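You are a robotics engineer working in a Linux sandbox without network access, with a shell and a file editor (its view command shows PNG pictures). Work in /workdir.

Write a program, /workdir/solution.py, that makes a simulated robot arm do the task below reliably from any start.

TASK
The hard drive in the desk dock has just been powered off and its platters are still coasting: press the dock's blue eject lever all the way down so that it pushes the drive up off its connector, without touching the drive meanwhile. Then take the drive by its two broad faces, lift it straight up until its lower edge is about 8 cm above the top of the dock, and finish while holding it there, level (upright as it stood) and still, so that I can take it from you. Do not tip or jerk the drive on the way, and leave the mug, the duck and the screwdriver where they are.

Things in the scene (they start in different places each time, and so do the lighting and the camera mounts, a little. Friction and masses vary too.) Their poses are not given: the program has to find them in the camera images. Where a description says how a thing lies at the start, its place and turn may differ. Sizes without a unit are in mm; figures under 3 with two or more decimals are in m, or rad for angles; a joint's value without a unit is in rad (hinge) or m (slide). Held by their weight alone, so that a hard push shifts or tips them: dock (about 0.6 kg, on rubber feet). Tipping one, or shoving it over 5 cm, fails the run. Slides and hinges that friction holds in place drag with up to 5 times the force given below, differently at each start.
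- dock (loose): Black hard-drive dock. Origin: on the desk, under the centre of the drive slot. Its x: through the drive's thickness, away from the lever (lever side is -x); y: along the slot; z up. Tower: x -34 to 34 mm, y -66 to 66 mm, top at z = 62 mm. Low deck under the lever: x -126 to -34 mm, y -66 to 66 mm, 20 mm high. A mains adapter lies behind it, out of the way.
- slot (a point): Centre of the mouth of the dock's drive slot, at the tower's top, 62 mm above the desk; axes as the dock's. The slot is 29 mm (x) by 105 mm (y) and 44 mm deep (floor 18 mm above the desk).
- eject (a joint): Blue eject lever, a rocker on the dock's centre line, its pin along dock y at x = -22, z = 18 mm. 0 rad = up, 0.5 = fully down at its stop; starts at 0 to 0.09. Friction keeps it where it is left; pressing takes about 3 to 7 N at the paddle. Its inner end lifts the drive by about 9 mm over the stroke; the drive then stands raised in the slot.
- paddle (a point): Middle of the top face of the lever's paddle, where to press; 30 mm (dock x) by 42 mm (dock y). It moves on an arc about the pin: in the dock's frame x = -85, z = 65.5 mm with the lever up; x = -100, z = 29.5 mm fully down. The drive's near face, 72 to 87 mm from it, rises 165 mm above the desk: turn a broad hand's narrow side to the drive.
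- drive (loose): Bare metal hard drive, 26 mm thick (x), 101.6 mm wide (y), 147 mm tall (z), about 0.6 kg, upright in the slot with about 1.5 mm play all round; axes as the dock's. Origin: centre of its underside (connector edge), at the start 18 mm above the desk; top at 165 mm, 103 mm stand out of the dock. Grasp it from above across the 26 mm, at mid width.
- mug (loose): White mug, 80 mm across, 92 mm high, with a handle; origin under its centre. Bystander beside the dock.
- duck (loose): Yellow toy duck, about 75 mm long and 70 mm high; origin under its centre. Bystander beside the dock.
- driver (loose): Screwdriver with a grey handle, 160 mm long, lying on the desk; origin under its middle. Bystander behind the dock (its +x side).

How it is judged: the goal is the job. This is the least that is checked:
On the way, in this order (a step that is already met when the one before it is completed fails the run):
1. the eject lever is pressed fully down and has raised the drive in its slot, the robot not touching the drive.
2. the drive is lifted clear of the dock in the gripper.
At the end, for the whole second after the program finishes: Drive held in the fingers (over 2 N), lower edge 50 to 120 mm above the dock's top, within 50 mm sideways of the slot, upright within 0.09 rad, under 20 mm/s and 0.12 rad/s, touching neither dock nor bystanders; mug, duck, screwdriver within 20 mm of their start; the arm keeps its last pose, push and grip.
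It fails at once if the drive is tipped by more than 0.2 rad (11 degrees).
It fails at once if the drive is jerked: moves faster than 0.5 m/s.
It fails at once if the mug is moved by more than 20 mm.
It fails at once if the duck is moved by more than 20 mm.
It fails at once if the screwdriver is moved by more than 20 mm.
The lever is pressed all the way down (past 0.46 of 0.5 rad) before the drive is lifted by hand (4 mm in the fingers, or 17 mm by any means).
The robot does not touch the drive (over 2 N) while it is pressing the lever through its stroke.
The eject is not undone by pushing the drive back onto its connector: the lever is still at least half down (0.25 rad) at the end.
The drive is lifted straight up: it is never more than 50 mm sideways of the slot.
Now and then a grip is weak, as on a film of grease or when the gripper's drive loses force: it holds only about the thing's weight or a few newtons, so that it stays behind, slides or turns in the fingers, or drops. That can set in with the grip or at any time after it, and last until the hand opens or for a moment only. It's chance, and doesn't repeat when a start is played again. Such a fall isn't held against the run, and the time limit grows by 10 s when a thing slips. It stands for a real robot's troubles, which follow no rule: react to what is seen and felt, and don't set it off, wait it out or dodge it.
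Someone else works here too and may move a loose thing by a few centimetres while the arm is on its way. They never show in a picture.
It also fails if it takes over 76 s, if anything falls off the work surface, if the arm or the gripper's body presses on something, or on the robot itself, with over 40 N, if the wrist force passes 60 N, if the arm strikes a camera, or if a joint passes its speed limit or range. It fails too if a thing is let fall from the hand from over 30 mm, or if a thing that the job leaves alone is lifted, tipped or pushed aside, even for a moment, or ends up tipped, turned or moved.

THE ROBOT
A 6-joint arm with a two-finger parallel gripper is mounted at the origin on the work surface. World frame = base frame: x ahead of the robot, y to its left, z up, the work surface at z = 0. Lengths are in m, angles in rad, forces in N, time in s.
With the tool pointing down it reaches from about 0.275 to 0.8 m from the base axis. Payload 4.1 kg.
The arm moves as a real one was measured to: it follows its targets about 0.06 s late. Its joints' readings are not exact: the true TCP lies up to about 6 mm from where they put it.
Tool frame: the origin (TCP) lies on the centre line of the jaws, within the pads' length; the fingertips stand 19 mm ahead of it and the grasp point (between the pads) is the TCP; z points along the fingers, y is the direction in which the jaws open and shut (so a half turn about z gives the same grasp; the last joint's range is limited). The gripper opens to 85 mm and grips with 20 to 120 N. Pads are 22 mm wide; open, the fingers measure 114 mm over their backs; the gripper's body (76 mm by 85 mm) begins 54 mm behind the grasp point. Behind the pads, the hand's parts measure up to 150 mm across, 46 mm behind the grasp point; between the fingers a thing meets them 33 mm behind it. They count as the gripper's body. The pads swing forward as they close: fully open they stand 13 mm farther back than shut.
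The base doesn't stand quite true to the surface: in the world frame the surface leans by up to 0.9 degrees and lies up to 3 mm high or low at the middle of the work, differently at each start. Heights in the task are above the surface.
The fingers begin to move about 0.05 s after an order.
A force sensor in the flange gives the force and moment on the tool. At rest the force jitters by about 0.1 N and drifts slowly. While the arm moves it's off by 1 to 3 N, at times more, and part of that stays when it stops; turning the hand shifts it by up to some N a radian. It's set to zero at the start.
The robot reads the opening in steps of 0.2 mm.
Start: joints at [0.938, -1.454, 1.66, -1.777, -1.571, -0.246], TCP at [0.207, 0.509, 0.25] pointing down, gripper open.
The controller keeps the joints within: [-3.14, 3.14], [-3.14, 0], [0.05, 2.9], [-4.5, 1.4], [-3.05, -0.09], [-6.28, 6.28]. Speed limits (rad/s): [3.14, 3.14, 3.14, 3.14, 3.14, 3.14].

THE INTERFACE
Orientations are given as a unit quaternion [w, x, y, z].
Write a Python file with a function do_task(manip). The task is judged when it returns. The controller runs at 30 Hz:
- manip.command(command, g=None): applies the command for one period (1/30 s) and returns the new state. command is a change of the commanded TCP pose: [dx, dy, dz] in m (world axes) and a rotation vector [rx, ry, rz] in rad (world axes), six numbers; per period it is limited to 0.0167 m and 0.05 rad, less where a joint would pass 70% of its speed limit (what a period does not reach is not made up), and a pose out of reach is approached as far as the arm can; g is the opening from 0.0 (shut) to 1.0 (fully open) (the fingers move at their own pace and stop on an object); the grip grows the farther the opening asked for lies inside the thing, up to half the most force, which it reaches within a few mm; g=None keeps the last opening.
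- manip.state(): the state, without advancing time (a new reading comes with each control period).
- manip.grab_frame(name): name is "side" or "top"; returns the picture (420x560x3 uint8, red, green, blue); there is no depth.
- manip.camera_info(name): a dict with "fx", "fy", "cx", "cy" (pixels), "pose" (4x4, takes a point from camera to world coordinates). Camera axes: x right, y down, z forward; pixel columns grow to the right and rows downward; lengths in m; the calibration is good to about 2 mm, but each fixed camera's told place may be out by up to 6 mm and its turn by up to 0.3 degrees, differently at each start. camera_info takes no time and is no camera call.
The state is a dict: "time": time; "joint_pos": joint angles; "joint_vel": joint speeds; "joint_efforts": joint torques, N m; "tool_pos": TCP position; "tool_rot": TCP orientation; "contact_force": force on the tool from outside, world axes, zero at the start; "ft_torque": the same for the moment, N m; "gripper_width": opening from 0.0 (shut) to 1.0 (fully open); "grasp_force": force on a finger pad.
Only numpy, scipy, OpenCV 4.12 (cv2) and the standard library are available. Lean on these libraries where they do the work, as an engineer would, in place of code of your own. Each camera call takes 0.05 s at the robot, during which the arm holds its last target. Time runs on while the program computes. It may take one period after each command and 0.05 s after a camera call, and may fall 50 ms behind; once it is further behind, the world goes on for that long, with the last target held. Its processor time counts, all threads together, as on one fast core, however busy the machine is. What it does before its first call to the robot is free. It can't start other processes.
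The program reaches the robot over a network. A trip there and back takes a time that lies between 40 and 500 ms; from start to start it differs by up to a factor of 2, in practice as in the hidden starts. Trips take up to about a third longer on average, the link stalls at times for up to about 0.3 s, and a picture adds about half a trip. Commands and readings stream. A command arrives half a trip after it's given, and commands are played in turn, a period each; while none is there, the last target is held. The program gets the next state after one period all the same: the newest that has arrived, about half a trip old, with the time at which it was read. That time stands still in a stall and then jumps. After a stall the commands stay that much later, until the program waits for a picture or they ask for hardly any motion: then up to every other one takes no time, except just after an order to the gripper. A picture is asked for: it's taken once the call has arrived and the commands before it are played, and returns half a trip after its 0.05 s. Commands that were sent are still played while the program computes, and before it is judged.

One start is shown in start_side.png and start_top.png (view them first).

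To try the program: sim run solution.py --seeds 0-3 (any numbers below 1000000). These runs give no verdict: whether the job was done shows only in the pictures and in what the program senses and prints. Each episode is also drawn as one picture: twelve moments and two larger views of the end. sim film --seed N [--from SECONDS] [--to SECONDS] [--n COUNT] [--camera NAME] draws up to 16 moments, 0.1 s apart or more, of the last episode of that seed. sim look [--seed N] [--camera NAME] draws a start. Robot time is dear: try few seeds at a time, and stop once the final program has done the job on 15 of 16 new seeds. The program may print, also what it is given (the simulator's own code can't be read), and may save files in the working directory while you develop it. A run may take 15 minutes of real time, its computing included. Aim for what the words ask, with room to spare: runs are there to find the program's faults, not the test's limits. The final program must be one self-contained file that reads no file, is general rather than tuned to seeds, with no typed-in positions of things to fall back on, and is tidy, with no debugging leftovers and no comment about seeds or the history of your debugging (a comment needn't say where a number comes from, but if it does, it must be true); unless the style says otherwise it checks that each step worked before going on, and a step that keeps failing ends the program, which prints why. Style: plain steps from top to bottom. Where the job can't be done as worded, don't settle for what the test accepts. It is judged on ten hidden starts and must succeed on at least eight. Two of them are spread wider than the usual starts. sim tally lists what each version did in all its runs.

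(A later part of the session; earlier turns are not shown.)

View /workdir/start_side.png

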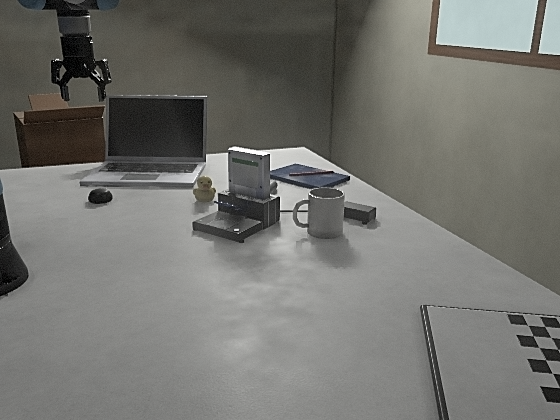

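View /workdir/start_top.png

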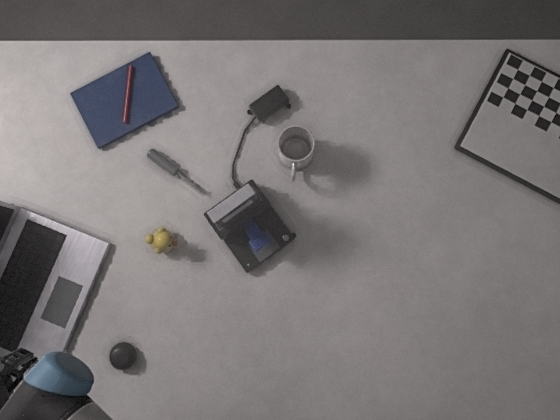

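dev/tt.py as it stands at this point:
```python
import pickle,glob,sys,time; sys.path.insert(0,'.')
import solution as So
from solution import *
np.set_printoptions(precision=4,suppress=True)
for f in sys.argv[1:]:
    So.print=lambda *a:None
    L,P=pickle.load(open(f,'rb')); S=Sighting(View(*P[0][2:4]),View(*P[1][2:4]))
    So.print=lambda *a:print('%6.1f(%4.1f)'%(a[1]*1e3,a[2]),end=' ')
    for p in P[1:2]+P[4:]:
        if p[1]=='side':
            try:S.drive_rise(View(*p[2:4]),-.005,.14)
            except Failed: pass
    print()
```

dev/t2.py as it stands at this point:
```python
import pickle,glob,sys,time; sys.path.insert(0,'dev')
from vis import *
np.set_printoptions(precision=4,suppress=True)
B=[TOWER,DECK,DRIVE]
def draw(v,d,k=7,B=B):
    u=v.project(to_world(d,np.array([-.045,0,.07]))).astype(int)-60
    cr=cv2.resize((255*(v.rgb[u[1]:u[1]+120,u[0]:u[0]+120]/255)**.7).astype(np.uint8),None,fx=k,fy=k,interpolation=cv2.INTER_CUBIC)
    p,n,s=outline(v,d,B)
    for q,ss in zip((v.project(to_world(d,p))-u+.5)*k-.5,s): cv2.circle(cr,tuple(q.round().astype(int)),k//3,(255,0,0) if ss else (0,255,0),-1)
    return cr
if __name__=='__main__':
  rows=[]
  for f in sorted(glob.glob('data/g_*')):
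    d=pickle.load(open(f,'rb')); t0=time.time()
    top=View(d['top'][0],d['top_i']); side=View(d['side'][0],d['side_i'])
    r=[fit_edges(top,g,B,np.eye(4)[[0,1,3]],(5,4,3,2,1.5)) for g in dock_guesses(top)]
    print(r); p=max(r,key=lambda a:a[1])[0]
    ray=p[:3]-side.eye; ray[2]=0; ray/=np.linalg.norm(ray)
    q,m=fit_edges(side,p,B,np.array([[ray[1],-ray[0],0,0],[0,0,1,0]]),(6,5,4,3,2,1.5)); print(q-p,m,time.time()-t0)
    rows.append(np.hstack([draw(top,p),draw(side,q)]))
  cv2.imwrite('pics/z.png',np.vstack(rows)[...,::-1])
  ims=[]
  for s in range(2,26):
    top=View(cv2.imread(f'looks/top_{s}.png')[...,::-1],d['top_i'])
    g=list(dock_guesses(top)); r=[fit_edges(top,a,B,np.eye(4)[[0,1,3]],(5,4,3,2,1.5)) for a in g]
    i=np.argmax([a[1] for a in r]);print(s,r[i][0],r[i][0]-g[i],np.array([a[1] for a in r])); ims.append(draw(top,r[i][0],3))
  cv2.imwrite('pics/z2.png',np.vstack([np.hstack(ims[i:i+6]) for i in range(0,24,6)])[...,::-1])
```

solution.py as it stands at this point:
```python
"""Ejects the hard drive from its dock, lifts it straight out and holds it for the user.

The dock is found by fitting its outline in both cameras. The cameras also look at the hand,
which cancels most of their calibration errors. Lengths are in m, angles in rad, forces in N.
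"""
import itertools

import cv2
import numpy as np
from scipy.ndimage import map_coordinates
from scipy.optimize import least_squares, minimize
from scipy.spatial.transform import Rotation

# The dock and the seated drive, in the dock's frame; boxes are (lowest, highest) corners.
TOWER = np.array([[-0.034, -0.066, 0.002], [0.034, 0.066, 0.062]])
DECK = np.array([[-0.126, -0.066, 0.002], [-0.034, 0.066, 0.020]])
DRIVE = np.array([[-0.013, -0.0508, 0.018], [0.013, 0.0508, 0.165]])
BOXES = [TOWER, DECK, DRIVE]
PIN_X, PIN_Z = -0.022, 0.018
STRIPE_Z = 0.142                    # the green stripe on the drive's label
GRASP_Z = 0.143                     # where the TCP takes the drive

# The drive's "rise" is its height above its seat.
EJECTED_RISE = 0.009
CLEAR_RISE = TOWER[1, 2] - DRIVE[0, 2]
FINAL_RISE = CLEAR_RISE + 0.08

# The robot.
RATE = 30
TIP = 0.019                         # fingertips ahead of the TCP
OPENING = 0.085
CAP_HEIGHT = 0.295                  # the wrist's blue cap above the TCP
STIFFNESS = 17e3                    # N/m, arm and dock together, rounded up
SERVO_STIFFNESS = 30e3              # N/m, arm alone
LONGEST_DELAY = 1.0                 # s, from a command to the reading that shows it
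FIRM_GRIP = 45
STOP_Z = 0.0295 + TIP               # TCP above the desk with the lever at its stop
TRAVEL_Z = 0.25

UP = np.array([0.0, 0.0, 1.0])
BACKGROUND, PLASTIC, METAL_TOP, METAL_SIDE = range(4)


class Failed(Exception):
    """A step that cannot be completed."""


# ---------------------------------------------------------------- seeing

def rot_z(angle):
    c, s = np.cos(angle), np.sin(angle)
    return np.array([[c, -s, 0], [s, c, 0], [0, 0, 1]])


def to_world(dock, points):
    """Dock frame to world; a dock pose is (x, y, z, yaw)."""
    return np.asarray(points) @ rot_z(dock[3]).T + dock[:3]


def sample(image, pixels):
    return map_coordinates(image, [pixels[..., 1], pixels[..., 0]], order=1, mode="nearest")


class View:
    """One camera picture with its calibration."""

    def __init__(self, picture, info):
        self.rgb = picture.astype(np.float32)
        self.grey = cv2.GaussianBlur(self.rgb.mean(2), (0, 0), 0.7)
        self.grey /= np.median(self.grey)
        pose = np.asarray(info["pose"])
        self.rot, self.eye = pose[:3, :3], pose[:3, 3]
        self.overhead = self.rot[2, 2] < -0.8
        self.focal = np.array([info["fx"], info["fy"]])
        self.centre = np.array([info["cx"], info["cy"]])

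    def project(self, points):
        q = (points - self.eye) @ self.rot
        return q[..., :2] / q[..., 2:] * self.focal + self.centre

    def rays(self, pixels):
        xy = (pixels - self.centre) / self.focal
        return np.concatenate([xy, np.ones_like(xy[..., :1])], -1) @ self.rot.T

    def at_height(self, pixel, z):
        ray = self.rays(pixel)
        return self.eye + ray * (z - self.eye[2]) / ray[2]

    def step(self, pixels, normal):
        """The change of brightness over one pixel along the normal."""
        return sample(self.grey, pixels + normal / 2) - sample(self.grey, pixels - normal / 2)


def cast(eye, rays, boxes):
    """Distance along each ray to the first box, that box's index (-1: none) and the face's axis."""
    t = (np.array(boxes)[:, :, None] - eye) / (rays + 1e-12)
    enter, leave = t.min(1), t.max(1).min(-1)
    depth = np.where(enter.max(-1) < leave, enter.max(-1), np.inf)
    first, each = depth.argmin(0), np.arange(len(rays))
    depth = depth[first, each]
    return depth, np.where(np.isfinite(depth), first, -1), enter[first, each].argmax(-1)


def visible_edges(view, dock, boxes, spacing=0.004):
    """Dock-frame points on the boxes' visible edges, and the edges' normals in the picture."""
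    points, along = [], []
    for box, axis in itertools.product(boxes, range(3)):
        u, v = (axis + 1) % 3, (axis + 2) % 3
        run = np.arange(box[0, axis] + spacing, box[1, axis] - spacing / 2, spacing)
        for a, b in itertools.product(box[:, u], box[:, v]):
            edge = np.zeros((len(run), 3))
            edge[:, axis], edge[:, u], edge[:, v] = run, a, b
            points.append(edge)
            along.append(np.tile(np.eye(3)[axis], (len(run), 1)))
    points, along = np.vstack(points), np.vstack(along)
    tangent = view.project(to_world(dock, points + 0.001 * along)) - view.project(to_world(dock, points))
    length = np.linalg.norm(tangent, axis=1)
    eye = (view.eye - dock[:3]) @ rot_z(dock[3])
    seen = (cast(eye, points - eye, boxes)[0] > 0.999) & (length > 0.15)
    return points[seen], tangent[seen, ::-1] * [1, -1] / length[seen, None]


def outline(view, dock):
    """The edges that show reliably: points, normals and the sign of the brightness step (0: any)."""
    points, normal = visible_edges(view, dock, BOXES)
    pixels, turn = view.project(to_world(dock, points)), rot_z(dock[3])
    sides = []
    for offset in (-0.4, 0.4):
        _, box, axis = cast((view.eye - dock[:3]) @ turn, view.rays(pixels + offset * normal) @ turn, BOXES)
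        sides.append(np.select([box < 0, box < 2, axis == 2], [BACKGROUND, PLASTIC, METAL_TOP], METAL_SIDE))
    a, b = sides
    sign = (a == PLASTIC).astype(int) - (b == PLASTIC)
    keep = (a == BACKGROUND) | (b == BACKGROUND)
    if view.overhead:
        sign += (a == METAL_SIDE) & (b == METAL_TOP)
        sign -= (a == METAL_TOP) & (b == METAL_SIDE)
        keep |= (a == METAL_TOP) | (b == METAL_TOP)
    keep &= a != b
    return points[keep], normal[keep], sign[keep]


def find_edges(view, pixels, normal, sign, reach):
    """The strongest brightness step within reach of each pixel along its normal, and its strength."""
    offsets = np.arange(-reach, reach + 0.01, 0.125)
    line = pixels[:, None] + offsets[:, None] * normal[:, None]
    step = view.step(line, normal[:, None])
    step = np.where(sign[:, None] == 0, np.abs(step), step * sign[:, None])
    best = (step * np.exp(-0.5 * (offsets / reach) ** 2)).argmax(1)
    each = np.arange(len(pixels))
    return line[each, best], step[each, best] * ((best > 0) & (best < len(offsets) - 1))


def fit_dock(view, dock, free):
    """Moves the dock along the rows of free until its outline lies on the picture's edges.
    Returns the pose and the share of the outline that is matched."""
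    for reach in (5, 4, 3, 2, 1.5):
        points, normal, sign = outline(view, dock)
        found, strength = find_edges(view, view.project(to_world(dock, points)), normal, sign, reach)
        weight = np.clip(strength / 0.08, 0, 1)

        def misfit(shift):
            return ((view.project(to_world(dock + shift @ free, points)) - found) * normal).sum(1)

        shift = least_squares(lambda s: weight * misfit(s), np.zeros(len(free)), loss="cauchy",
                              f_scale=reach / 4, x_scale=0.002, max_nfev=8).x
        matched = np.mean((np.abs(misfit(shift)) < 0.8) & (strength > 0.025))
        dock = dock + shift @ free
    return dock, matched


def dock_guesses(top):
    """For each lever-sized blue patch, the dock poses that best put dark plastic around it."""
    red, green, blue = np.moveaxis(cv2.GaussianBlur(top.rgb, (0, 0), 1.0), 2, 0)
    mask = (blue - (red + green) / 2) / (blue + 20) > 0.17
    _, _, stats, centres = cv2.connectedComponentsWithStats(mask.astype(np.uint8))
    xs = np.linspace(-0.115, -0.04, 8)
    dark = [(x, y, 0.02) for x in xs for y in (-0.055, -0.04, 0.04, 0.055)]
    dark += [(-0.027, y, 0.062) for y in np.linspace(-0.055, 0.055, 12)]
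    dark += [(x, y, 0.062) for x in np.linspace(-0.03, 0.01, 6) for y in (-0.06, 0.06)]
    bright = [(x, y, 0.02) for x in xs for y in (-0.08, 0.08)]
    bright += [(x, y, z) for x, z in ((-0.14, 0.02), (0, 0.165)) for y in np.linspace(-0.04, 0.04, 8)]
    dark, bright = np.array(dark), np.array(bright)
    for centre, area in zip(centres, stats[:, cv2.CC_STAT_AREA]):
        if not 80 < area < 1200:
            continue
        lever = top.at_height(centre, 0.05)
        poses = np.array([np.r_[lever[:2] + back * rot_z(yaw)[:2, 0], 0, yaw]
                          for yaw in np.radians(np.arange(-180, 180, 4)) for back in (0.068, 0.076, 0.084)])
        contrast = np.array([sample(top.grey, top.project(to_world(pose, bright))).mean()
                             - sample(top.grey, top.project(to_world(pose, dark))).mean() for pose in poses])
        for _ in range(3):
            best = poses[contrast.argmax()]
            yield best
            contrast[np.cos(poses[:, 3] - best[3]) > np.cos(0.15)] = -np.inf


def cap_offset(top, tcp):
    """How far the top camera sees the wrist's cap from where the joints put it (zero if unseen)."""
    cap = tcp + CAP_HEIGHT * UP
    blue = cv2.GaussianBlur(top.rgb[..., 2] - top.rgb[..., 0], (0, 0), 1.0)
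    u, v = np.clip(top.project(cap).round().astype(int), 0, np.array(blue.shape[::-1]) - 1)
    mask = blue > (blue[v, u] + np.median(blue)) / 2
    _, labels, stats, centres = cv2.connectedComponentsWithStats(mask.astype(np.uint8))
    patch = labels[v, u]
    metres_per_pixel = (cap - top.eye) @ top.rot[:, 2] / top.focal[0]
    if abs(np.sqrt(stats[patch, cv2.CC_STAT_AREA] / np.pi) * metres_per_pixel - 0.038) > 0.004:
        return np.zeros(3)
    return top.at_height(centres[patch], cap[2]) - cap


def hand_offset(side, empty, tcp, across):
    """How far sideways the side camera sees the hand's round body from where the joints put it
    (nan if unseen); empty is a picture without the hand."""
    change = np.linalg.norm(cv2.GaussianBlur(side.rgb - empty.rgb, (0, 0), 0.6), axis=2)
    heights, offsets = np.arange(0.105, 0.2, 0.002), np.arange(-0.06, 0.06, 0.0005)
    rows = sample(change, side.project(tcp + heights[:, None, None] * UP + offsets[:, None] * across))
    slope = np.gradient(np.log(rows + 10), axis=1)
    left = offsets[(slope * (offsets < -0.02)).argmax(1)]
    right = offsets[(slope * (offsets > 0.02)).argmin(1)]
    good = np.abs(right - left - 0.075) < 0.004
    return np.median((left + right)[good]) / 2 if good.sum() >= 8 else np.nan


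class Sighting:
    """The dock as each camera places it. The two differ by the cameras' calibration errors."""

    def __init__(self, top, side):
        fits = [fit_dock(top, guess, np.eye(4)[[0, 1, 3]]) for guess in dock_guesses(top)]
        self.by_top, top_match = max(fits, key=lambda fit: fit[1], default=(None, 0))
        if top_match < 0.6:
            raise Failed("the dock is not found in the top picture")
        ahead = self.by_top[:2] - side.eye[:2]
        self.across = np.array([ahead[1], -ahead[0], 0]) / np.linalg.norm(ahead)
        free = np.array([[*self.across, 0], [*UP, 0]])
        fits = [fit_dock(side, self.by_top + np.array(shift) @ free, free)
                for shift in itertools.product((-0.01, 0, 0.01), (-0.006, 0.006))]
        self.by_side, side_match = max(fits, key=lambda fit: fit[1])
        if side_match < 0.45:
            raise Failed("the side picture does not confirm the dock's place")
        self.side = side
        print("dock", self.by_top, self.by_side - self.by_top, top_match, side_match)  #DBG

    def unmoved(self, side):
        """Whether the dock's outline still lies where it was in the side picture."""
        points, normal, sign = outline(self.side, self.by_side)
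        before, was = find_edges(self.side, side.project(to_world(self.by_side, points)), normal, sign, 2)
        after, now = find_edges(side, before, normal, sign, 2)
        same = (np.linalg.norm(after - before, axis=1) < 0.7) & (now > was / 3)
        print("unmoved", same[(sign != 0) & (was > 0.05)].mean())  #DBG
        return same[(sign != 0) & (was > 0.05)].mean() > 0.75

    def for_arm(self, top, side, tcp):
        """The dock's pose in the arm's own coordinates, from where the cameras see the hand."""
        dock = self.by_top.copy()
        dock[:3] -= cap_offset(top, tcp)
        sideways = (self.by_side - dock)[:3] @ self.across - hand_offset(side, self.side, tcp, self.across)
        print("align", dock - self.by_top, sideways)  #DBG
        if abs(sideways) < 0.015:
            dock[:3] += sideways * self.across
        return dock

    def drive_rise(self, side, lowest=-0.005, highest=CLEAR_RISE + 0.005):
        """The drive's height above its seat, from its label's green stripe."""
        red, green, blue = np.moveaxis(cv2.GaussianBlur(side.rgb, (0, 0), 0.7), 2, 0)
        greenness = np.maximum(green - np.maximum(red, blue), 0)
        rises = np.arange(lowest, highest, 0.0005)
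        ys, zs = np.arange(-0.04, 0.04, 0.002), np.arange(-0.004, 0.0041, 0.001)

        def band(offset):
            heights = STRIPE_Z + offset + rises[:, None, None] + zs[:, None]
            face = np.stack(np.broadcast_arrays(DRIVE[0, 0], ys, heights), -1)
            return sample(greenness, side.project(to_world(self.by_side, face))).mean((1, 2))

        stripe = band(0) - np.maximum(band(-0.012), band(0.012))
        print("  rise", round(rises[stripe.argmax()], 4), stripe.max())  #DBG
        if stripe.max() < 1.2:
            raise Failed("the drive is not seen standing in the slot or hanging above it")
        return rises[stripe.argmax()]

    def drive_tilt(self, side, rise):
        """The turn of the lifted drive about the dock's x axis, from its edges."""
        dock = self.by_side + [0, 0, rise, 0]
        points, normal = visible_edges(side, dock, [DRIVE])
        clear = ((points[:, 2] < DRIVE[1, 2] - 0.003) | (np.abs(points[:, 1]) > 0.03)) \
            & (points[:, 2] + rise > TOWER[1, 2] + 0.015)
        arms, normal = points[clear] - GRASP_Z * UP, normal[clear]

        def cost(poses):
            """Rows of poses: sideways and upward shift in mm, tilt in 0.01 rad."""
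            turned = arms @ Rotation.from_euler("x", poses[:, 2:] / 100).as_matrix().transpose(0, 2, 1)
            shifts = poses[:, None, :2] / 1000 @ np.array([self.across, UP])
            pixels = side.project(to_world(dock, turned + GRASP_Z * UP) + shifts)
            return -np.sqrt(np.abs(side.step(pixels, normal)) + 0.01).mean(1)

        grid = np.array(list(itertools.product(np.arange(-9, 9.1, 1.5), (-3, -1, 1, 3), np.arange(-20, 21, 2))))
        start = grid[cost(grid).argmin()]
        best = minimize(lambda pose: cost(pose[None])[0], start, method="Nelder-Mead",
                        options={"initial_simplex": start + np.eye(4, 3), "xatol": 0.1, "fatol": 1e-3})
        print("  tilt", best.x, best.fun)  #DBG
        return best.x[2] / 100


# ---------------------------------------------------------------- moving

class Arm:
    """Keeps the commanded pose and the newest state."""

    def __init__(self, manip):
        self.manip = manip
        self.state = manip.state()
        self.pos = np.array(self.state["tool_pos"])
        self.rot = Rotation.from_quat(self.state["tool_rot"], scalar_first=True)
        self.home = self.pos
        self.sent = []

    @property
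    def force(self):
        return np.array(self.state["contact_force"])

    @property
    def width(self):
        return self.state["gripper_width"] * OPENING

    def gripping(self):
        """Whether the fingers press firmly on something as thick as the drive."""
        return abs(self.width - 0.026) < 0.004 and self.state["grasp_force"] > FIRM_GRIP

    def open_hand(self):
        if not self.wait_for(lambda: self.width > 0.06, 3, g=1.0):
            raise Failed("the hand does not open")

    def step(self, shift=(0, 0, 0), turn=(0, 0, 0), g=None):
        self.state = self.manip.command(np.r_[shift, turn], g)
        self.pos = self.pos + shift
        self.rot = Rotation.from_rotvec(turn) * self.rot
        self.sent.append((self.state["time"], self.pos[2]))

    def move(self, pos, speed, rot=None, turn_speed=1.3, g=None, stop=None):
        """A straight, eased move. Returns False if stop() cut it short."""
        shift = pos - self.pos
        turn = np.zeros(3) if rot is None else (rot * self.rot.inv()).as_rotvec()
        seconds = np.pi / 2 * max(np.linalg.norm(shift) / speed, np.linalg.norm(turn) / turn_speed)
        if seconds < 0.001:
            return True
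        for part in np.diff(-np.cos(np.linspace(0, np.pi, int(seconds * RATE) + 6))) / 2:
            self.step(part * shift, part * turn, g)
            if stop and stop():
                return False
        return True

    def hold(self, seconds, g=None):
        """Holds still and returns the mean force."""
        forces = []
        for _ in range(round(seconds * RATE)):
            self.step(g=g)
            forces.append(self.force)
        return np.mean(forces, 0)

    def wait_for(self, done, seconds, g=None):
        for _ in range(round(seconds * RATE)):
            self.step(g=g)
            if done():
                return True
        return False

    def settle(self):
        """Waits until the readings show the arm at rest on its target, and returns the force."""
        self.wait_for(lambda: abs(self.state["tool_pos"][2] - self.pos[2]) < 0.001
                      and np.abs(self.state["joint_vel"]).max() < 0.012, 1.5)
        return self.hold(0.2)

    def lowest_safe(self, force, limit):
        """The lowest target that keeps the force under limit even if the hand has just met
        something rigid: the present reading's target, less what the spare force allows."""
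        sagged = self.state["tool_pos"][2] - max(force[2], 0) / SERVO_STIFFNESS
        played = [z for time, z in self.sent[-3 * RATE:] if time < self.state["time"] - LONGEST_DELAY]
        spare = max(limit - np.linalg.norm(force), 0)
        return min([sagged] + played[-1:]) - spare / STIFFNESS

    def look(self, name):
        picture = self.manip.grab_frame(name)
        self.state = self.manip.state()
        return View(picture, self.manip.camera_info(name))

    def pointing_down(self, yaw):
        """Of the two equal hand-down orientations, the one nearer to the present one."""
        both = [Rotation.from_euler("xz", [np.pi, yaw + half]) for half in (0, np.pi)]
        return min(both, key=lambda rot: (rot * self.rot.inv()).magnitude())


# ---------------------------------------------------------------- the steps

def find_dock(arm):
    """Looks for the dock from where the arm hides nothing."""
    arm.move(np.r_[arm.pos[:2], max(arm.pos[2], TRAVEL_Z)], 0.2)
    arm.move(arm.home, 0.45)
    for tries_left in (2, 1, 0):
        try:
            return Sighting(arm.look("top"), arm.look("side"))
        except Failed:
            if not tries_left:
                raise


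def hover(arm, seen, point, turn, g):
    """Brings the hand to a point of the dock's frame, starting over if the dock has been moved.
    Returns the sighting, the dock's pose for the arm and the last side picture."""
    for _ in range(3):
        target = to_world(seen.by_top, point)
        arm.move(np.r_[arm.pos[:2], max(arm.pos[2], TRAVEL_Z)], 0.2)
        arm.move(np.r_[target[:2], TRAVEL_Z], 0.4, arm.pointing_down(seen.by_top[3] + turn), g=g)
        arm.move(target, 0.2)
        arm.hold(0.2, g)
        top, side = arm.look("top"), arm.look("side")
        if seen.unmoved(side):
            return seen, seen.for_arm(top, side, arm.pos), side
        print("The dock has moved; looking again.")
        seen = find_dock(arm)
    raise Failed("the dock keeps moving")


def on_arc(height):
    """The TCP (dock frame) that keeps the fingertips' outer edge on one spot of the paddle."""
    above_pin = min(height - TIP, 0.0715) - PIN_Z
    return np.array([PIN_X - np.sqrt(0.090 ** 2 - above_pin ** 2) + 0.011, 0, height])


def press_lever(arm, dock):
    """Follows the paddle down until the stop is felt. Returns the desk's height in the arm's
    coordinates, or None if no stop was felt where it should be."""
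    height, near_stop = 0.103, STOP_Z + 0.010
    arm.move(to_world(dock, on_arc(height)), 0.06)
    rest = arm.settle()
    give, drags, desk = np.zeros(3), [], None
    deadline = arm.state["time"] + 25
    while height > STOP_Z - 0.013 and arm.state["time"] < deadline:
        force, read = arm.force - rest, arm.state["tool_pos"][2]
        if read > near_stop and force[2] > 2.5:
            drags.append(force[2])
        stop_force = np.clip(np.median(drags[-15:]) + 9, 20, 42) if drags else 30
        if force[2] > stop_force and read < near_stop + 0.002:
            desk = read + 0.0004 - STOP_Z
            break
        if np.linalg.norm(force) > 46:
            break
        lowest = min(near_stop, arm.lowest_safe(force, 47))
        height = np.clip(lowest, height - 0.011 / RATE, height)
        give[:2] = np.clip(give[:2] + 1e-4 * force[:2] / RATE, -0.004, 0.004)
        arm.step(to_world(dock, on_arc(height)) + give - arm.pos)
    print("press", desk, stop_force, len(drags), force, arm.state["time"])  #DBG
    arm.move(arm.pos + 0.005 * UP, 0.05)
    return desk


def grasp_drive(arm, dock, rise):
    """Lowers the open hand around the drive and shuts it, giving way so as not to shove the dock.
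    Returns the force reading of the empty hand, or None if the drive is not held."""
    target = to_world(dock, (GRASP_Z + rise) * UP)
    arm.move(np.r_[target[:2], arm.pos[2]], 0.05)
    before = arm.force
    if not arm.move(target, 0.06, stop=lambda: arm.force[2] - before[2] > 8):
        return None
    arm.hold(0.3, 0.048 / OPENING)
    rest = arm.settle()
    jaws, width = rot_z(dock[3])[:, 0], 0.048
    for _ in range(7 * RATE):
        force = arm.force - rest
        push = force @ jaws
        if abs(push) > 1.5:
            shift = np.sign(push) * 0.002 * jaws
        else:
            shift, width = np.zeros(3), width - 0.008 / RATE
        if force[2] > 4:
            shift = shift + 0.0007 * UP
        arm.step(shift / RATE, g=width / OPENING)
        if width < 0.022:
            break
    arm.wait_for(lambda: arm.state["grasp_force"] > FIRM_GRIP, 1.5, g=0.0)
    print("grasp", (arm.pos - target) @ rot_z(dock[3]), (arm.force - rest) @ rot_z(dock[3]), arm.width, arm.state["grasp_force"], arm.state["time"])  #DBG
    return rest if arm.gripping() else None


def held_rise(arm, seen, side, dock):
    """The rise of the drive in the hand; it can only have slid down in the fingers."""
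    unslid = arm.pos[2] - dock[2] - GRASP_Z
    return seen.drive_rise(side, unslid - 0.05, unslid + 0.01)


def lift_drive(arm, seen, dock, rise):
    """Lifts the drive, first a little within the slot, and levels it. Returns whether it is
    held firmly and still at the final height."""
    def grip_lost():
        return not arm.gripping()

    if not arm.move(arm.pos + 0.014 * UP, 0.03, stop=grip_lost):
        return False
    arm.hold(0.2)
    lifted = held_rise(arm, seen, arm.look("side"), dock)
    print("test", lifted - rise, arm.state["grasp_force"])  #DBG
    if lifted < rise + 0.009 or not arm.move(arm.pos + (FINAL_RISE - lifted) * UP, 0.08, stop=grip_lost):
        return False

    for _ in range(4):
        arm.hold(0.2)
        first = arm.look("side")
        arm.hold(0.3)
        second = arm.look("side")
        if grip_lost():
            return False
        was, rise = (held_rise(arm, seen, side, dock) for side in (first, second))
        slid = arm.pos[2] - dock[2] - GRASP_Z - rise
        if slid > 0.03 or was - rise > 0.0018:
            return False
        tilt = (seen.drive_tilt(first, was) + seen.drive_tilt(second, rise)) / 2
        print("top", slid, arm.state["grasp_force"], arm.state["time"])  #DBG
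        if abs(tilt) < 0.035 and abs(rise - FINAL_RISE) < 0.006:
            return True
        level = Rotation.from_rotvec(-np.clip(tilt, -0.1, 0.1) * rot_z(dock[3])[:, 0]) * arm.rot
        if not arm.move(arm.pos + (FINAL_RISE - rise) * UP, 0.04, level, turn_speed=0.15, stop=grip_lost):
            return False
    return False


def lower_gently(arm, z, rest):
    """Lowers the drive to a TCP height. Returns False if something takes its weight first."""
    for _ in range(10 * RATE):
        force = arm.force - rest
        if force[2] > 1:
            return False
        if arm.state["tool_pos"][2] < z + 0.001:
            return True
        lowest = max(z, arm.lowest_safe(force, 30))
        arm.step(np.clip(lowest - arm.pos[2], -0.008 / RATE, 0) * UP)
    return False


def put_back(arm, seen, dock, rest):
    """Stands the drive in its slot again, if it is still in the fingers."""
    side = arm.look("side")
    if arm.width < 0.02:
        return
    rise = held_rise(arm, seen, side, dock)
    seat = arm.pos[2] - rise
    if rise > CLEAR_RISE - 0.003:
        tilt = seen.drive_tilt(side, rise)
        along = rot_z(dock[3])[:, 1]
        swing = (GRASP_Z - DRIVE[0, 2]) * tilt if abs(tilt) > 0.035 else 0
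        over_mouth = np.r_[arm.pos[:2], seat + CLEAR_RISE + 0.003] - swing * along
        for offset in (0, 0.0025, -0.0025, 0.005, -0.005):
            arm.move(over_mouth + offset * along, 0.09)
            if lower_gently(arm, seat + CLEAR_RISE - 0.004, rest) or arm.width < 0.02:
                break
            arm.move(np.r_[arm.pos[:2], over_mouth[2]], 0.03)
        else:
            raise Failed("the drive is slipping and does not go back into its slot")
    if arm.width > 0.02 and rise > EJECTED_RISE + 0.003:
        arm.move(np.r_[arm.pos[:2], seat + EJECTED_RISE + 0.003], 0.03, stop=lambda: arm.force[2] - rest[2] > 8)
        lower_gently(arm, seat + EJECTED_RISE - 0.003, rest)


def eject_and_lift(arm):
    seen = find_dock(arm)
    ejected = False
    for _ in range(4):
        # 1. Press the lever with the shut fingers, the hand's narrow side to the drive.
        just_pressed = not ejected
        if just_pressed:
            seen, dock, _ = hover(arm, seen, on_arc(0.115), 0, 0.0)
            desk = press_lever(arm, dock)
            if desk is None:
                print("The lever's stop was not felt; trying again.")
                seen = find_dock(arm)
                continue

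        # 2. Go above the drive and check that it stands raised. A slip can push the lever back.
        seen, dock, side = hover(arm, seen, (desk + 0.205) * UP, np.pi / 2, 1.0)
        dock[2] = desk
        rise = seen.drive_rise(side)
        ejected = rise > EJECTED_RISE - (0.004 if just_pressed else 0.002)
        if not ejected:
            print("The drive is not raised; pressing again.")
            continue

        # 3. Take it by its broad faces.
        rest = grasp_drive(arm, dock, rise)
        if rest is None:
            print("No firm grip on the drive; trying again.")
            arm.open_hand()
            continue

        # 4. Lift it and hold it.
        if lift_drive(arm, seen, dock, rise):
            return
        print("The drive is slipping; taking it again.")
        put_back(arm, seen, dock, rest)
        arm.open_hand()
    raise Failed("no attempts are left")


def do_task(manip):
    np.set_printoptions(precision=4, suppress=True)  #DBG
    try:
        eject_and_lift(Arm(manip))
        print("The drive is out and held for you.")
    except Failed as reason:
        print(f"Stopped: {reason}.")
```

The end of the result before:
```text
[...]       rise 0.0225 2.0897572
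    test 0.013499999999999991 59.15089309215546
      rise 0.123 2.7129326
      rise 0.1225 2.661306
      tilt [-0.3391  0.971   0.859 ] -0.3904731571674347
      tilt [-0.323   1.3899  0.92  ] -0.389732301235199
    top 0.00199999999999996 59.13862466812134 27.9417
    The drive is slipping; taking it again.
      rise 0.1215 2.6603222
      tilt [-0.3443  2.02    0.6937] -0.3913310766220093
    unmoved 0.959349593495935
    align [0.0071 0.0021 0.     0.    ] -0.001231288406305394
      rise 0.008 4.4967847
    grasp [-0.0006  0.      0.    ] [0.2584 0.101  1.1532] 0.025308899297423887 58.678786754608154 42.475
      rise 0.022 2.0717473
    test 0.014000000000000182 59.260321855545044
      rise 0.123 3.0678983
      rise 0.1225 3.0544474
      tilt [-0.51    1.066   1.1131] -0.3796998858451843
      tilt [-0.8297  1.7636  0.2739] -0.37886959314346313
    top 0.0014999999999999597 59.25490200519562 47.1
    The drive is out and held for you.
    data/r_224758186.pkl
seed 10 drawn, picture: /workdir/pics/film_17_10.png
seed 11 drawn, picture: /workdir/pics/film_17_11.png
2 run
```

```bash
cd /workdir; python3 - <<'E'
import pickle,numpy as np
from solution import *
np.set_printoptions(precision=2,suppress=True,linewidth=200)
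L,P=pickle.load(open('data/r_224770340.pkl','rb')); S=Sighting(View(*P[0][2:4]),View(*P[1][2:4]));R=rot_z(S.by_top[3])
for i,s in enumerate(L):
    if 24<s['time']<27 and i%2==0 or 36<s['time']<39.5 and i%5==0: print(i,round(s['time'],2),s['tool_pos']*1000,s['contact_force']@R,s['g'],round(s['gripper_width']*85,1),round(s['grasp_force'],1))
row=[]
for p in [P[k] for k in (1,5,6,8,12)]:
    v=View(*p[2:4]);u=v.project(S.by_side[:3]+[-.03,0,.11]).astype(int)-[50,60]
    row.append(cv2.resize((255*(v.rgb[u[1]:u[1]+130,u[0]:u[0]+90]/255)**.7).astype(np.uint8),None,fx=5,fy=5,interpolation=cv2.INTER_CUBIC))
cv2.imwrite('pics/z.png',np.hstack(row)[...,::-1])
L,P=pickle.load(open('data/r_224758186.pkl','rb'))
for i,s in enumerate(L):
    if 28<s['time']<37 and i%5==0 : print(i,round(s['time'],2),s['tool_pos']*1000,s['contact_force'],s['g'],round(s['gripper_width']*85,1),round(s['grasp_force'],1))
E
```

View /workdir/pics/z.png

```text
dock [ 0.54 -0.08  0.    0.37] [-0.    0.    0.01  0.  ] 0.8848167539267016 0.7877358490566038
646 24.02 [543.67 -76.41 153.06] [-1.8  -0.99  1.32] 0.27294117647059 26.1 8.5
648 24.08 [543.67 -76.42 153.09] [-1.69 -1.18  1.69] 0.26666666666666844 25.8 21.2
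650 24.19 [543.7  -76.46 153.13] [-1.65 -1.28  1.77] 0.2603921568627469 25.5 44.0
652 24.27 [543.7  -76.42 153.14] [-1.55 -1.27  2.55] 0.0 25.3 58.4
654 24.32 [543.82 -76.39 153.14] [ 0.32 -1.87  0.04] None 25.3 59.4
656 24.79 [543.8  -76.33 153.48] [ 0.53 -1.65 -0.73] 1.0 25.8 11.6
658 24.85 [543.78 -76.32 153.48] [ 0.56 -1.51 -0.65] 1.0 25.8 11.6
660 24.92 [543.79 -76.33 153.49] [ 0.56 -1.41 -0.72] 1.0 25.8 11.6
662 24.95 [543.8  -76.32 153.49] [ 0.63 -1.46 -0.5 ] 1.0 25.8 11.6
664 25.06 [543.72 -76.37 153.47] [-0.74 -1.52  0.34] 1.0 32.8 0.0
666 25.12 [543.7  -76.39 153.48] [-0.58 -1.25  0.44] 1.0 41.4 0.0
668 25.18 [543.71 -76.37 153.5 ] [-0.66 -1.5   0.28] 1.0 51.3 0.0
670 25.25 [543.7  -76.39 153.5 ] [-0.69 -1.31  0.38] 1.0 61.0 0.0
672 25.32 [543.71 -76.42 153.5 ] [-0.73 -1.4   0.3 ] None 70.4 0.0
674 25.38 [543.72 -76.41 153.51] [-0.53 -1.38  0.38] None 78.4 0.0
676 25.44 [543.7  -76.39 153.48] [-0.63 -1.47  0.36] None 84.7 0.0
678 25.52 [543.66 -76.37 153.56] [-0.26 -1.4   0.14] None 85.0 0.0
680 25.56 [543.65 -76.37 154.  ] [-0.72 -1.59 -0.71] None 85.0 0.0
682 25.66 [543.55 -76.35 158.73] [-0.63 -1.09 -1.1 ] None 85.0 0.0
684 25.7 [543.56 -76.34 162.36] [-1.41 -0.99 -0.86] None 85.0 0.0
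686 25.79 [543.62 -76.37 173.17] [-0.53 -1.67  0.12] None 85.0 0.0
688 25.86 [543.64 -76.36 182.92] [ 0.63 -1.53 -0.6 ] None 85.0 0.0
690 25.93 [543.68 -76.39 193.71] [-0.86 -2.31 -0.33] None 85.0 0.0
692 25.96 [543.7  -76.4  199.31] [-0.44 -2.1  -0.51] None 85.0 0.0
694 26.05 [543.74 -76.43 214.63] [-0.27 -0.28  0.52] None 85.0 0.0
696 26.1 [543.77 -76.42 222.54] [-0.15 -1.79 -0.  ] None 85.0 0.0
698 26.18 [543.8  -76.41 234.21] [-0.41 -1.41  0.73] 1.0 85.0 0.0
700 26.25 [543.82 -76.41 241.57] [-1.05 -1.45  0.18] 1.0 85.0 0.0
702 26.27 [543.83 -76.43 243.12] [-0.97 -1.48  0.35] 1.0 85.0 0.0
704 26.27 [543.83 -76.43 243.12] [-0.97 -1.48  0.35] None 85.0 0.0
706 26.42 [543.82 -76.55 250.13] [-0.33 -1.35  0.4 ] None 85.0 0.0
708 26.5 [543.75 -76.7  250.15] [-0.49 -1.43 -0.2 ] None 85.0 0.0
710 26.58 [543.66 -77.13 250.04] [-0.19 -1.33 -0.41] None 85.0 0.0
712 26.62 [543.64 -78.06 250.05] [-0.16 -1.3  -0.49] None 85.0 0.0
714 26.69 [543.61 -79.14 249.95] [-0.43 -1.73  0.06] None 85.0 0.0
716 26.78 [543.72 -79.35 246.96] [-0.61 -1.41  1.31] None 85.0 0.0
718 26.86 [543.73 -79.33 240.11] [-1.08 -1.45  0.16] 1.0 85.0 0.0
720 26.92 [543.69 -79.32 232.82] [-0.48 -1.81  0.6 ] 1.0 85.0 0.0
722 26.98 [543.62 -79.28 223.88] [-0.83 -1.29 -0.08] 1.0 85.0 0.0
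950 36.14 [ 459.2  -111.78   77.78] [1.06 0.67 0.84] None 0.0 0.0
955 36.31 [ 458.35 -112.15   75.96] [0.94 0.67 0.72] None 0.0 0.0
960 36.48 [ 457.52 -112.47   74.02] [0.96 0.71 0.13] None 0.0 0.0
965 36.62 [ 456.89 -112.71   72.46] [1.16 0.64 0.29] None 0.0 0.0
970 36.82 [ 456.09 -113.01   70.36] [1.23 0.54 0.36] None 0.0 0.0
975 36.97 [ 455.5  -113.25   68.7 ] [1.26 0.62 0.57] None 0.0 0.0
980 37.16 [ 454.82 -113.55   66.6 ] [0.97 0.77 0.34] None 0.0 0.0
985 37.3 [ 454.32 -113.71   65.04] [0.91 1.12 0.52] None 0.0 0.0
990 37.48 [ 453.75 -113.98   63.03] [1.18 0.44 0.36] None 0.0 0.0
995 37.65 [ 453.27 -114.18   61.21] [1.08 0.71 0.12] None 0.0 0.0
1000 37.83 [ 452.78 -114.34   59.27] [0.95 1.09 0.14] None 0.0 0.0
1005 37.94 [ 452.58 -114.42   58.41] [1.27 0.82 0.21] None 0.0 0.0
1010 38.16 [ 452.2 -114.6   56.5] [0.58 0.35 0.25] None 0.0 0.0
1015 38.29 [ 452.   -114.65   55.53] [1.   0.94 0.08] None 0.0 0.0
1020 38.48 [ 451.66 -114.78   53.68] [0.97 0.49 0.07] None 0.0 0.0
1025 38.65 [ 451.49 -114.88   52.56] [0.87 0.71 0.39] None 0.0 0.0
1030 38.81 [ 451.33 -115.04   51.06] [-1.25  2.88 11.01] None 0.0 5.5
1035 38.99 [ 451.37 -115.24   50.31] [-6.03  8.52 26.41] None 0.0 13.1
1040 39.16 [ 451.4  -115.39   49.82] [-9.29 11.61 36.48] None 0.0 18.1
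1045 39.3 [ 451.36 -115.37   49.75] [-8.92 11.42 37.44] None 0.0 18.7
1050 39.49 [ 450.92 -115.05   51.81] [ 0.88  1.12 -0.23] None 0.0 0.0
750 28.56 [514.91  64.02 263.92] [ 1.15  0.04 -6.08] None 25.3 59.1
755 28.73 [514.95  64.01 263.73] [ 1.27 -0.03 -5.77] None 25.3 59.1
760 28.9 [514.93  64.04 259.88] [ 1.45 -0.46 -5.1 ] None 25.3 59.1
765 29.06 [514.94  64.04 252.43] [ 0.97  0.47 -5.5 ] None 25.3 59.1
770 29.23 [514.91  64.03 241.37] [ 1.65  0.2  -5.1 ] None 25.3 59.1
775 29.38 [514.9   64.03 229.82] [ 1.62  0.11 -5.89] None 25.3 59.1
780 29.56 [514.88  64.03 215.36] [ 1.03 -0.02 -5.37] None 25.3 59.1
785 29.73 [514.82  64.04 203.64] [ 1.56 -0.01 -5.78] None 25.3 59.1
790 29.89 [514.82  64.03 194.88] [ 1.02  0.16 -5.63] None 25.3 59.1
795 30.04 [514.82  64.04 190.38] [ 0.85  0.05 -5.85] None 25.3 59.1
800 30.22 [514.83  64.05 189.39] [ 0.87 -0.05 -5.59] None 25.3 59.1
805 30.4 [514.86  64.03 188.23] [ 1.2   0.02 -5.56] None 25.3 59.1
810 30.56 [514.84  64.06 187.1 ] [ 1.35  0.22 -5.23] None 25.3 59.1
815 30.72 [514.84  64.05 185.94] [ 1.12  0.27 -5.66] None 25.3 59.1
820 30.88 [514.84  64.05 184.76] [ 1.27  0.33 -5.41] None 25.3 59.1
825 31.07 [514.88  64.05 183.35] [ 1.49 -0.01 -5.53] None 25.3 59.2
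830 31.23 [514.86  64.05 182.47] [ 1.46  0.26 -5.67] None 25.3 59.2
835 31.38 [514.9   64.05 181.79] [ 1.27  0.17 -5.44] None 25.3 59.2
840 31.55 [514.9   64.05 179.55] [ 1.35  0.78 -5.46] None 25.3 59.2
845 31.73 [514.91  64.03 175.84] [ 1.79  0.66 -5.19] None 25.3 59.2
850 31.89 [514.91  64.07 172.28] [ 1.69  0.26 -5.36] None 25.3 59.2
855 32.04 [514.93  64.05 168.23] [ 1.77  0.34 -5.51] None 25.3 59.2
860 32.21 [514.92  64.06 163.74] [ 1.88  0.24 -5.45] None 25.3 59.2
865 32.4 [514.94  64.08 159.28] [ 1.96 -0.04 -5.09] None 25.3 59.2
870 32.56 [514.94  64.07 156.49] [ 1.87  0.32 -5.71] None 25.3 59.2
875 32.7 [514.94  64.04 155.02] [ 2.32  0.46 -5.52] None 25.3 59.2
880 32.9 [514.95  64.07 153.79] [ 2.17  0.46 -5.33] None 25.3 59.2
885 33.04 [514.93  64.06 152.68] [ 2.04  0.64 -5.43] None 25.3 59.2
890 33.2 [514.94  64.07 151.53] [ 2.03  0.72 -5.19] None 25.3 59.2
895 33.4 [514.97  64.06 150.12] [ 2.26  0.39 -5.58] None 25.3 59.2
900 33.55 [514.98  64.06 149.15] [ 1.11  0.38 -0.65] 1.0 25.3 59.8
905 33.72 [515.1   64.01 148.94] [ 1.28 -0.11  0.51] 1.0 33.6 0.0
910 33.88 [515.14  63.99 148.95] [1.13 0.01 0.15] 1.0 58.1 0.0
915 34.07 [515.14  64.   148.97] [ 1.13 -0.07  0.2 ] None 83.2 0.0
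920 34.23 [515.    64.01 150.69] [ 0.7  -0.19 -0.49] None 85.0 0.0
925 34.39 [515.02  64.02 163.97] [ 1.37  0.42 -0.1 ] None 85.0 0.0
930 34.57 [515.1   64.01 189.96] [0.8  0.8  0.01] None 85.0 0.0
935 34.73 [515.19  64.   216.53] [ 1.18  0.86 -0.48] None 85.0 0.0
940 34.73 [515.19  64.   216.53] [ 1.18  0.86 -0.48] 1.0 85.0 0.0
945 35.05 [515.08  64.01 239.33] [ 1.32  0.61 -1.99] None 85.0 0.0
950 35.23 [515.27  63.99 249.5 ] [1.1  0.82 0.77] None 85.0 0.0
955 35.38 [510.54  62.06 249.94] [ 0.18 -0.19 -0.38] None 85.0 0.0
960 35.56 [509.33  61.46 243.66] [1.22 0.95 0.7 ] None 85.0 0.0
965 35.73 [509.2   61.49 221.06] [0.99 0.24 0.95] 1.0 85.0 0.0
970 36.54 [509.18  61.5  201.97] [ 1.12 -0.33  0.49] None 85.0 0.0
975 36.72 [509.82  61.77 201.98] [ 0.76 -0.29  0.2 ] None 85.0 0.0
980 36.88 [513.39  63.23 201.96] [ 0.58  0.   -0.09] None 85.0 0.0
```

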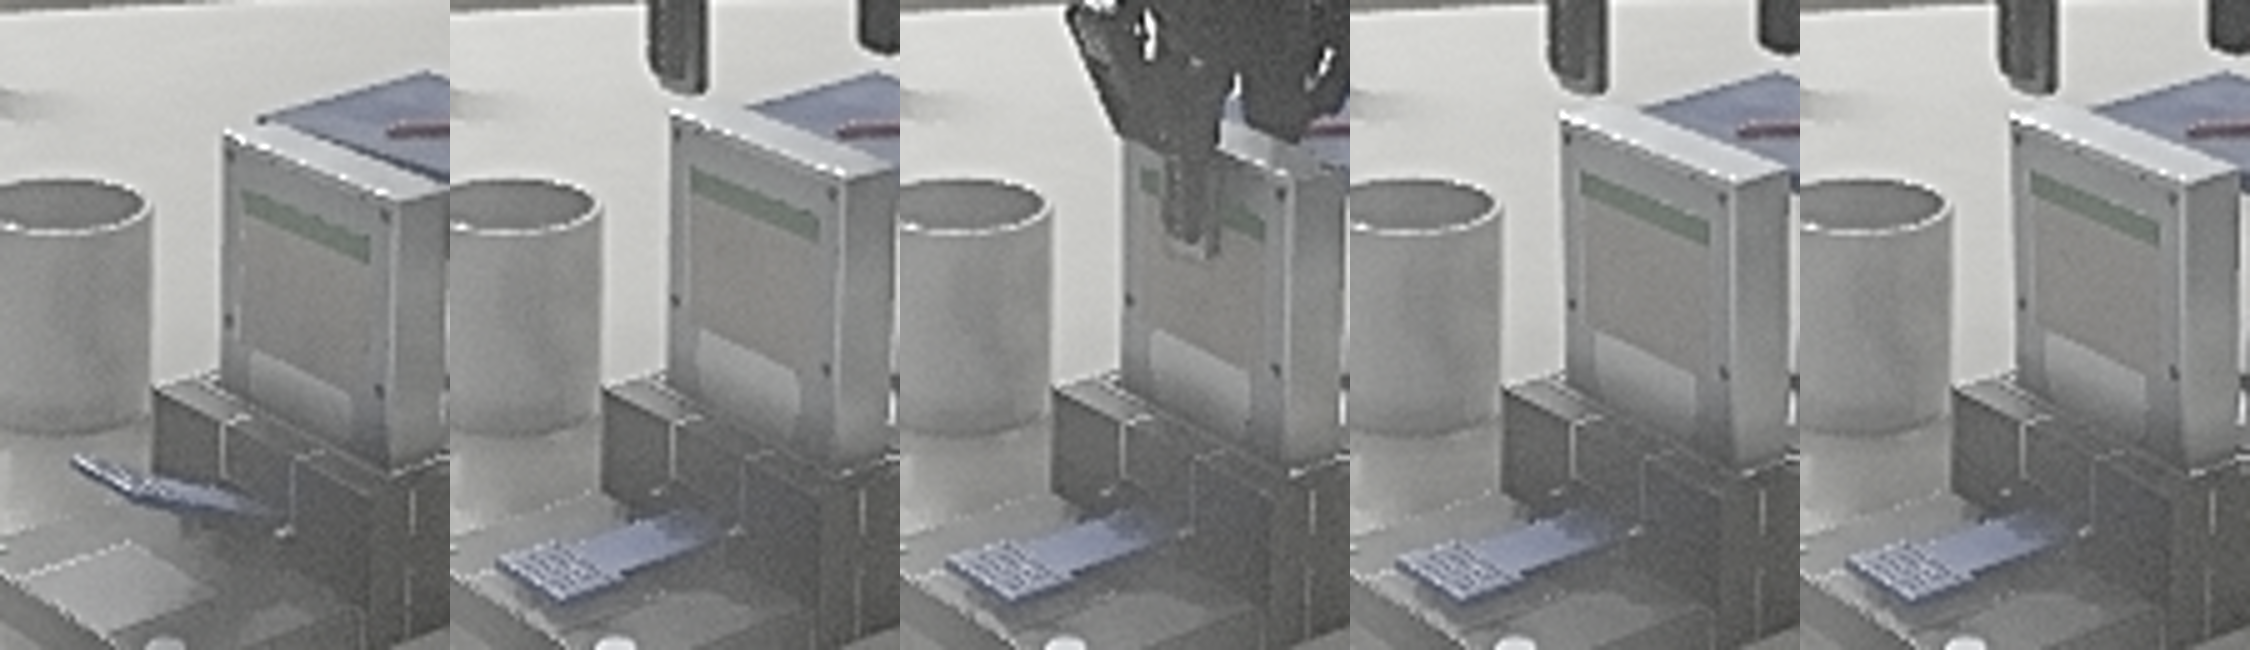

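```bash
cd /workdir; python3 - <<'E'
s=open('solution.py').read()
def rep(a,b):
    global s
    assert s.count(a)==1,a
    s=s.replace(a,b)
def between(a,b,new):
    global s
    i=s.index(a); j=s.index(b,i); s=s[:i]+new+s[j:]
between("    def drive_rise","    def drive_tilt",'''    def stripe_rise(self, side, rises, leans, ys):
        """Of the rises, the one that puts the label's green stripe where it is seen, or None.
        The stripe is looked for over the stretch ys, shifted across the view by any of the leans."""
        red, green, blue = np.moveaxis(cv2.GaussianBlur(side.rgb, (0, 0), 0.7), 2, 0)
        greenness = np.maximum(green - np.maximum(red, blue), 0)
        patch = to_world(self.by_side, list(itertools.product([DRIVE[0, 0]], ys, STRIPE_Z + np.arange(-2, 3) * 0.002)))
        points = patch + rises[:, None, None, None] * UP + leans[:, None, None] * self.across
        on, below, above = (sample(greenness, side.project(points + z * UP)).mean(2) for z in (0, -0.012, 0.012))
        stripe = (on - np.maximum(below, above)).max(1)
        print("  rise", round(rises[stripe.argmax()], 4), stripe.max())  #DBG
        return rises[stripe.argmax()] if stripe.max() > 1.5 else None

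    def standing_rise(self, side):
        """The rise of the drive standing in the dock, where it may lean a little."""
        rise = self.stripe_rise(side, np.arange(-0.005, CLEAR_RISE + 0.005, 0.0005),
                                np.arange(-0.008, 0.0081, 0.001), np.linspace(-0.037, 0.037, 16))
        if rise is None:
            raise Failed("the drive is not seen standing in the dock")
        return rise

    def held_rise(self, side, unslid):
        """The rise of the drive in the fingers, from the stripe's end that they do not hide."""
        near = np.sign((side.eye - self.by_side[:3]) @ rot_z(self.by_side[3])[:, 1])
        rise = self.stripe_rise(side, unslid + np.arange(-0.05, 0.008, 0.0005),
                                np.zeros(1), near * np.linspace(0.016, 0.034, 10))
        if rise is None:
            print("The drive's label is not seen; going by the grip alone.")
            return unslid
        return rise

''')
between("def held_rise(arm","def lift_drive",'''def unslid_rise(arm, dock):
    """The drive's rise if it has not slid in the fingers."""
    return arm.pos[2] - dock[2] - GRASP_Z


''')
rep('held_rise(arm, seen, arm.look("side"), dock)','seen.held_rise(arm.look("side"), unslid_rise(arm, dock))')
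rep('(held_rise(arm, seen, side, dock) for','(seen.held_rise(side, unslid_rise(arm, dock)) for')
rep('rise = held_rise(arm, seen, side, dock)','rise = seen.held_rise(side, unslid_rise(arm, dock))')
rep("slid = arm.pos[2] - dock[2] - GRASP_Z - rise","slid = unslid_rise(arm, dock) - rise")
rep("seen.drive_rise(side)","seen.standing_rise(side)")
rep("def grasp_drive(arm, dock, rise)","def grasp_drive(arm, seen, dock, rise)")
rep("grasp_drive(arm, dock, rise)","grasp_drive(arm, seen, dock, rise)")
rep("    arm.hold(0.3, 0.048 / OPENING)\n    rest = arm.settle()\n","    if not seen.unmoved(arm.look(\"side\")):\n        return None\n    arm.hold(0.3, 0.048 / OPENING)\n    rest = arm.settle()\n")
rep("side_match < 0.45","side_match < 0.4")
rep("    for _ in range(4):\n        # 1.","    for _ in range(5):\n        # 1.")
open('solution.py','w').write(s)
E
cat > dev/tt.py <<'E'
import pickle,glob,sys,time; sys.path.insert(0,'.')
import solution as So
from solution import *
np.set_printoptions(precision=2,suppress=True)
for f in sys.argv[1:]:
    So.print=lambda *a:None
    L,P=pickle.load(open(f,'rb')); S=Sighting(View(*P[0][2:4]),View(*P[1][2:4]))
    So.print=lambda *a:print('%6.1f(%4.1f)'%(a[1]*1e3,a[2]),end=' ') if len(a)>2 else None
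    print(round(S.by_top[3],2),end=' ')
    for p in P[1:2]+P[4:]:
        if p[1]=='side':
            v=View(*p[2:4]); w=p[4]['gripper_width']
            try:
                if w>.9: print('S',end='');S.standing_rise(v)
                elif w>.2: print('H',end='');S.held_rise(v,p[4]['tool_pos'][2]-GRASP_Z)
            except Failed: pass
    print()
    # share kept when the dock's image is displaced as by a 15 mm move
    sh=[]; So.print=lambda *a:sh.append(a[1])
    for a in np.arange(0,6.28,.26):
        d=S.side.project(S.by_side[:3]+.015*np.array([np.cos(a),np.sin(a),0]))-S.side.project(S.by_side[:3])
        S.unmoved(View(cv2.warpAffine(P[3][2],np.array([[1,0,d[0]],[0,1,d[1]]]),(560,420)),P[3][3]))
    print('     moved share max %.2f'%max(sh))
E
python3 dev/tt.py data/r_*
(for s in $(seq 100 159); do p=$(sim look --seed $s --camera top | grep picture | cut -d' ' -f2); mv $p looks/top_$s.png; done)
python3 - <<'E'
import pickle
from solution import *
np.set_printoptions(precision=2,suppress=True)
i=pickle.load(open('data/g_1799223853588.pkl','rb'))['top_i']
for s in range(100,160):
    top=View(cv2.imread(f'looks/top_{s}.png')[...,::-1],i)
    r=sorted([fit_dock(top,g,np.eye(4)[[0,1,3]]) for g in dock_guesses(top)],key=lambda a:-a[1])
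    print(s,r[0][0][[0,1,3]],'%.2f'%r[0][1],'%.2f'%max([a[1] for a in r if abs(a[0][3]-r[0][0][3])>.1]+[0]),end=' | ' if s%3 else '\n')
E
```

```text
0.75 S  -1.0( 9.7) S   7.5( 9.5) S   7.0( 5.5) H   8.8( 6.1) H  19.7( 6.4) H 122.2( 5.8) H 122.2( 6.1) 
     moved share max 0.34
0.33 S  -0.0( 8.6) S   9.0( 8.2) S   8.0( 6.5) H  11.0( 8.2) H  21.8( 9.5) H 123.3( 9.6) H 123.8( 9.3) 
     moved share max 0.47
1.05 S   1.0( 8.1) S   9.0( 8.0) S   9.0( 4.5) H  13.5( 9.0) H  22.5( 8.7) H 124.6( 9.2) H 124.6( 9.2) 
     moved share max 0.45
0.49 S   0.5(10.2) S   9.0(10.4) H  21.9( 8.7) H 123.3( 9.1) H 123.3( 9.0) 
     moved share max 0.42
0.32 S  -0.0( 6.1) S   7.5( 4.7) H  21.2( 5.7) H 124.1( 6.3) H 124.1( 6.3) 
     moved share max 0.50
0.44 S   2.0( 8.0) S  10.0( 7.3) H  22.6( 6.1) H 123.1( 7.6) H 122.6( 7.4) H 122.6( 7.4) S  26.5( 0.8) S  27.5( 0.7) S  27.0( 0.8) 
     moved share max 0.45
0.91 S   1.0( 7.9) S  10.0( 7.7) H  22.4( 6.4) H 123.8( 8.0) H 123.4( 8.1) 
     moved share max 0.31
0.92 S  -0.0( 8.8) S   8.5( 7.9) H   8.7( 8.0) H   8.7( 8.1) S  10.0( 8.3) H  21.3( 7.4) H 123.8( 9.4) H 123.8( 9.2) 
     moved share max 0.35
0.57 S  -0.5( 9.9) S   8.0(11.1) H  20.4( 8.4) H 122.7( 9.4) H 122.2( 9.4) H 122.7( 9.3) S  28.5( 0.0) 
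     moved share max 0.38
0.44 S   2.0( 8.0) S  10.0( 7.2) H  22.1( 6.5) H 123.0( 8.1) H 123.1( 8.3) 
     moved share max 0.45
0.57 S  -0.5( 9.9) S   7.5(11.1) H  20.3( 8.4) H 123.2( 9.3) H 123.2( 9.4) 
     moved share max 0.38
0.28 S   1.5( 4.8) S  10.0( 4.7) H  21.5( 4.2) H 122.4( 5.7) H 122.9( 5.6) H 121.9( 5.8) S   9.5( 4.5) H  21.6( 4.0) H 123.4( 6.0) H 122.9( 6.0) 
     moved share max 0.38
0.37 S  -0.0( 4.8) S   8.5( 4.5) H   7.0( 4.1) S   6.5( 4.8) S   6.5( 4.8) S   6.5( 4.8) 
     moved share max 0.50
100 [0.6  0.04 0.31] 0.69 0.17 | 101 [0.59 0.   0.73] 0.92 0.42 | 102 [ 0.51 -0.04  0.51] 0.77 0.19
103 [0.59 0.01 1.  ] 0.80 0.47 | 104 [0.58 0.13 0.35] 0.78 0.41 | 105 [0.57 0.05 0.66] 0.99 0.55
106 [0.62 0.03 0.68] 0.78 0.61 | 107 [0.54 0.12 0.89] 0.55 0.16 | 108 [0.58 0.11 0.51] 0.95 0.41
109 [0.56 0.04 0.5 ] 0.84 0.54 | 110 [0.59 0.04 0.68] 0.96 0.53 | 111 [0.52 0.05 0.82] 0.76 0.51
112 [0.57 0.1  0.26] 0.93 0.51 | 113 [ 0.56 -0.04  0.77] 0.60 0.49 | 114 [ 0.56 -0.1   0.83] 0.73 0.51
115 [ 0.61 -0.01  0.96] 0.88 0.44 | 116 [0.55 0.16 1.09] 0.82 0.00 | 117 [ 0.51 -0.06  0.55] 0.89 0.50
118 [0.64 0.1  0.47] 0.79 0.00 | 119 [ 0.55 -0.01  0.38] 0.94 0.56 | 120 [0.6  0.01 0.81] 0.65 0.50
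121 [0.59 0.03 0.74] 0.85 0.52 | 122 [0.58 0.04 0.45] 0.71 0.50 | 123 [0.55 0.01 0.4 ] 0.72 0.41
124 [0.57 0.04 0.89] 0.94 0.43 | 125 [ 0.62 -0.09  0.44] 0.71 0.00 | 126 [0.53 0.14 1.11] 0.70 0.50
127 [0.53 0.07 1.01] 0.81 0.36 | 128 [ 0.57 -0.07  0.63] 0.71 0.35 | 129 [ 0.55 -0.08  1.01] 0.75 0.38
130 [ 0.54 -0.11  0.59] 0.68 0.00 | 131 [0.53 0.07 0.38] 0.87 0.41 | 132 [0.52 0.08 1.02] 0.97 0.48
133 [0.56 0.07 0.75] 0.69 0.51 | 134 [0.59 0.01 0.91] 0.67 0.44 | 135 [ 0.59 -0.    1.1 ] 0.74 0.00
136 [ 0.6  -0.11  0.59] 0.73 0.00 | 137 [0.57 0.04 0.8 ] 0.69 0.43 | 138 [0.57 0.11 1.07] 0.73 0.49
139 [ 0.53 -0.02  0.27] 0.78 0.23 | 140 [0.55 0.18 0.43] 0.73 0.42 | 141 [0.49 0.15 0.41] 0.86 0.24
142 [ 0.57 -0.07  1.05] 0.80 0.53 | 143 [0.57 0.11 0.82] 0.95 0.50 | 144 [0.53 0.03 0.33] 0.88 0.38
145 [ 0.57 -0.11  0.44] 0.70 0.44 | 146 [0.59 0.01 0.53] 0.86 0.46 | 147 [0.57 0.08 0.73] 0.63 0.51
148 [0.53 0.03 0.84] 0.85 0.60 | 
Traceback (most recent call last):
  File "<stdin>", line 8, in <module>
IndexError: list index out of range
```

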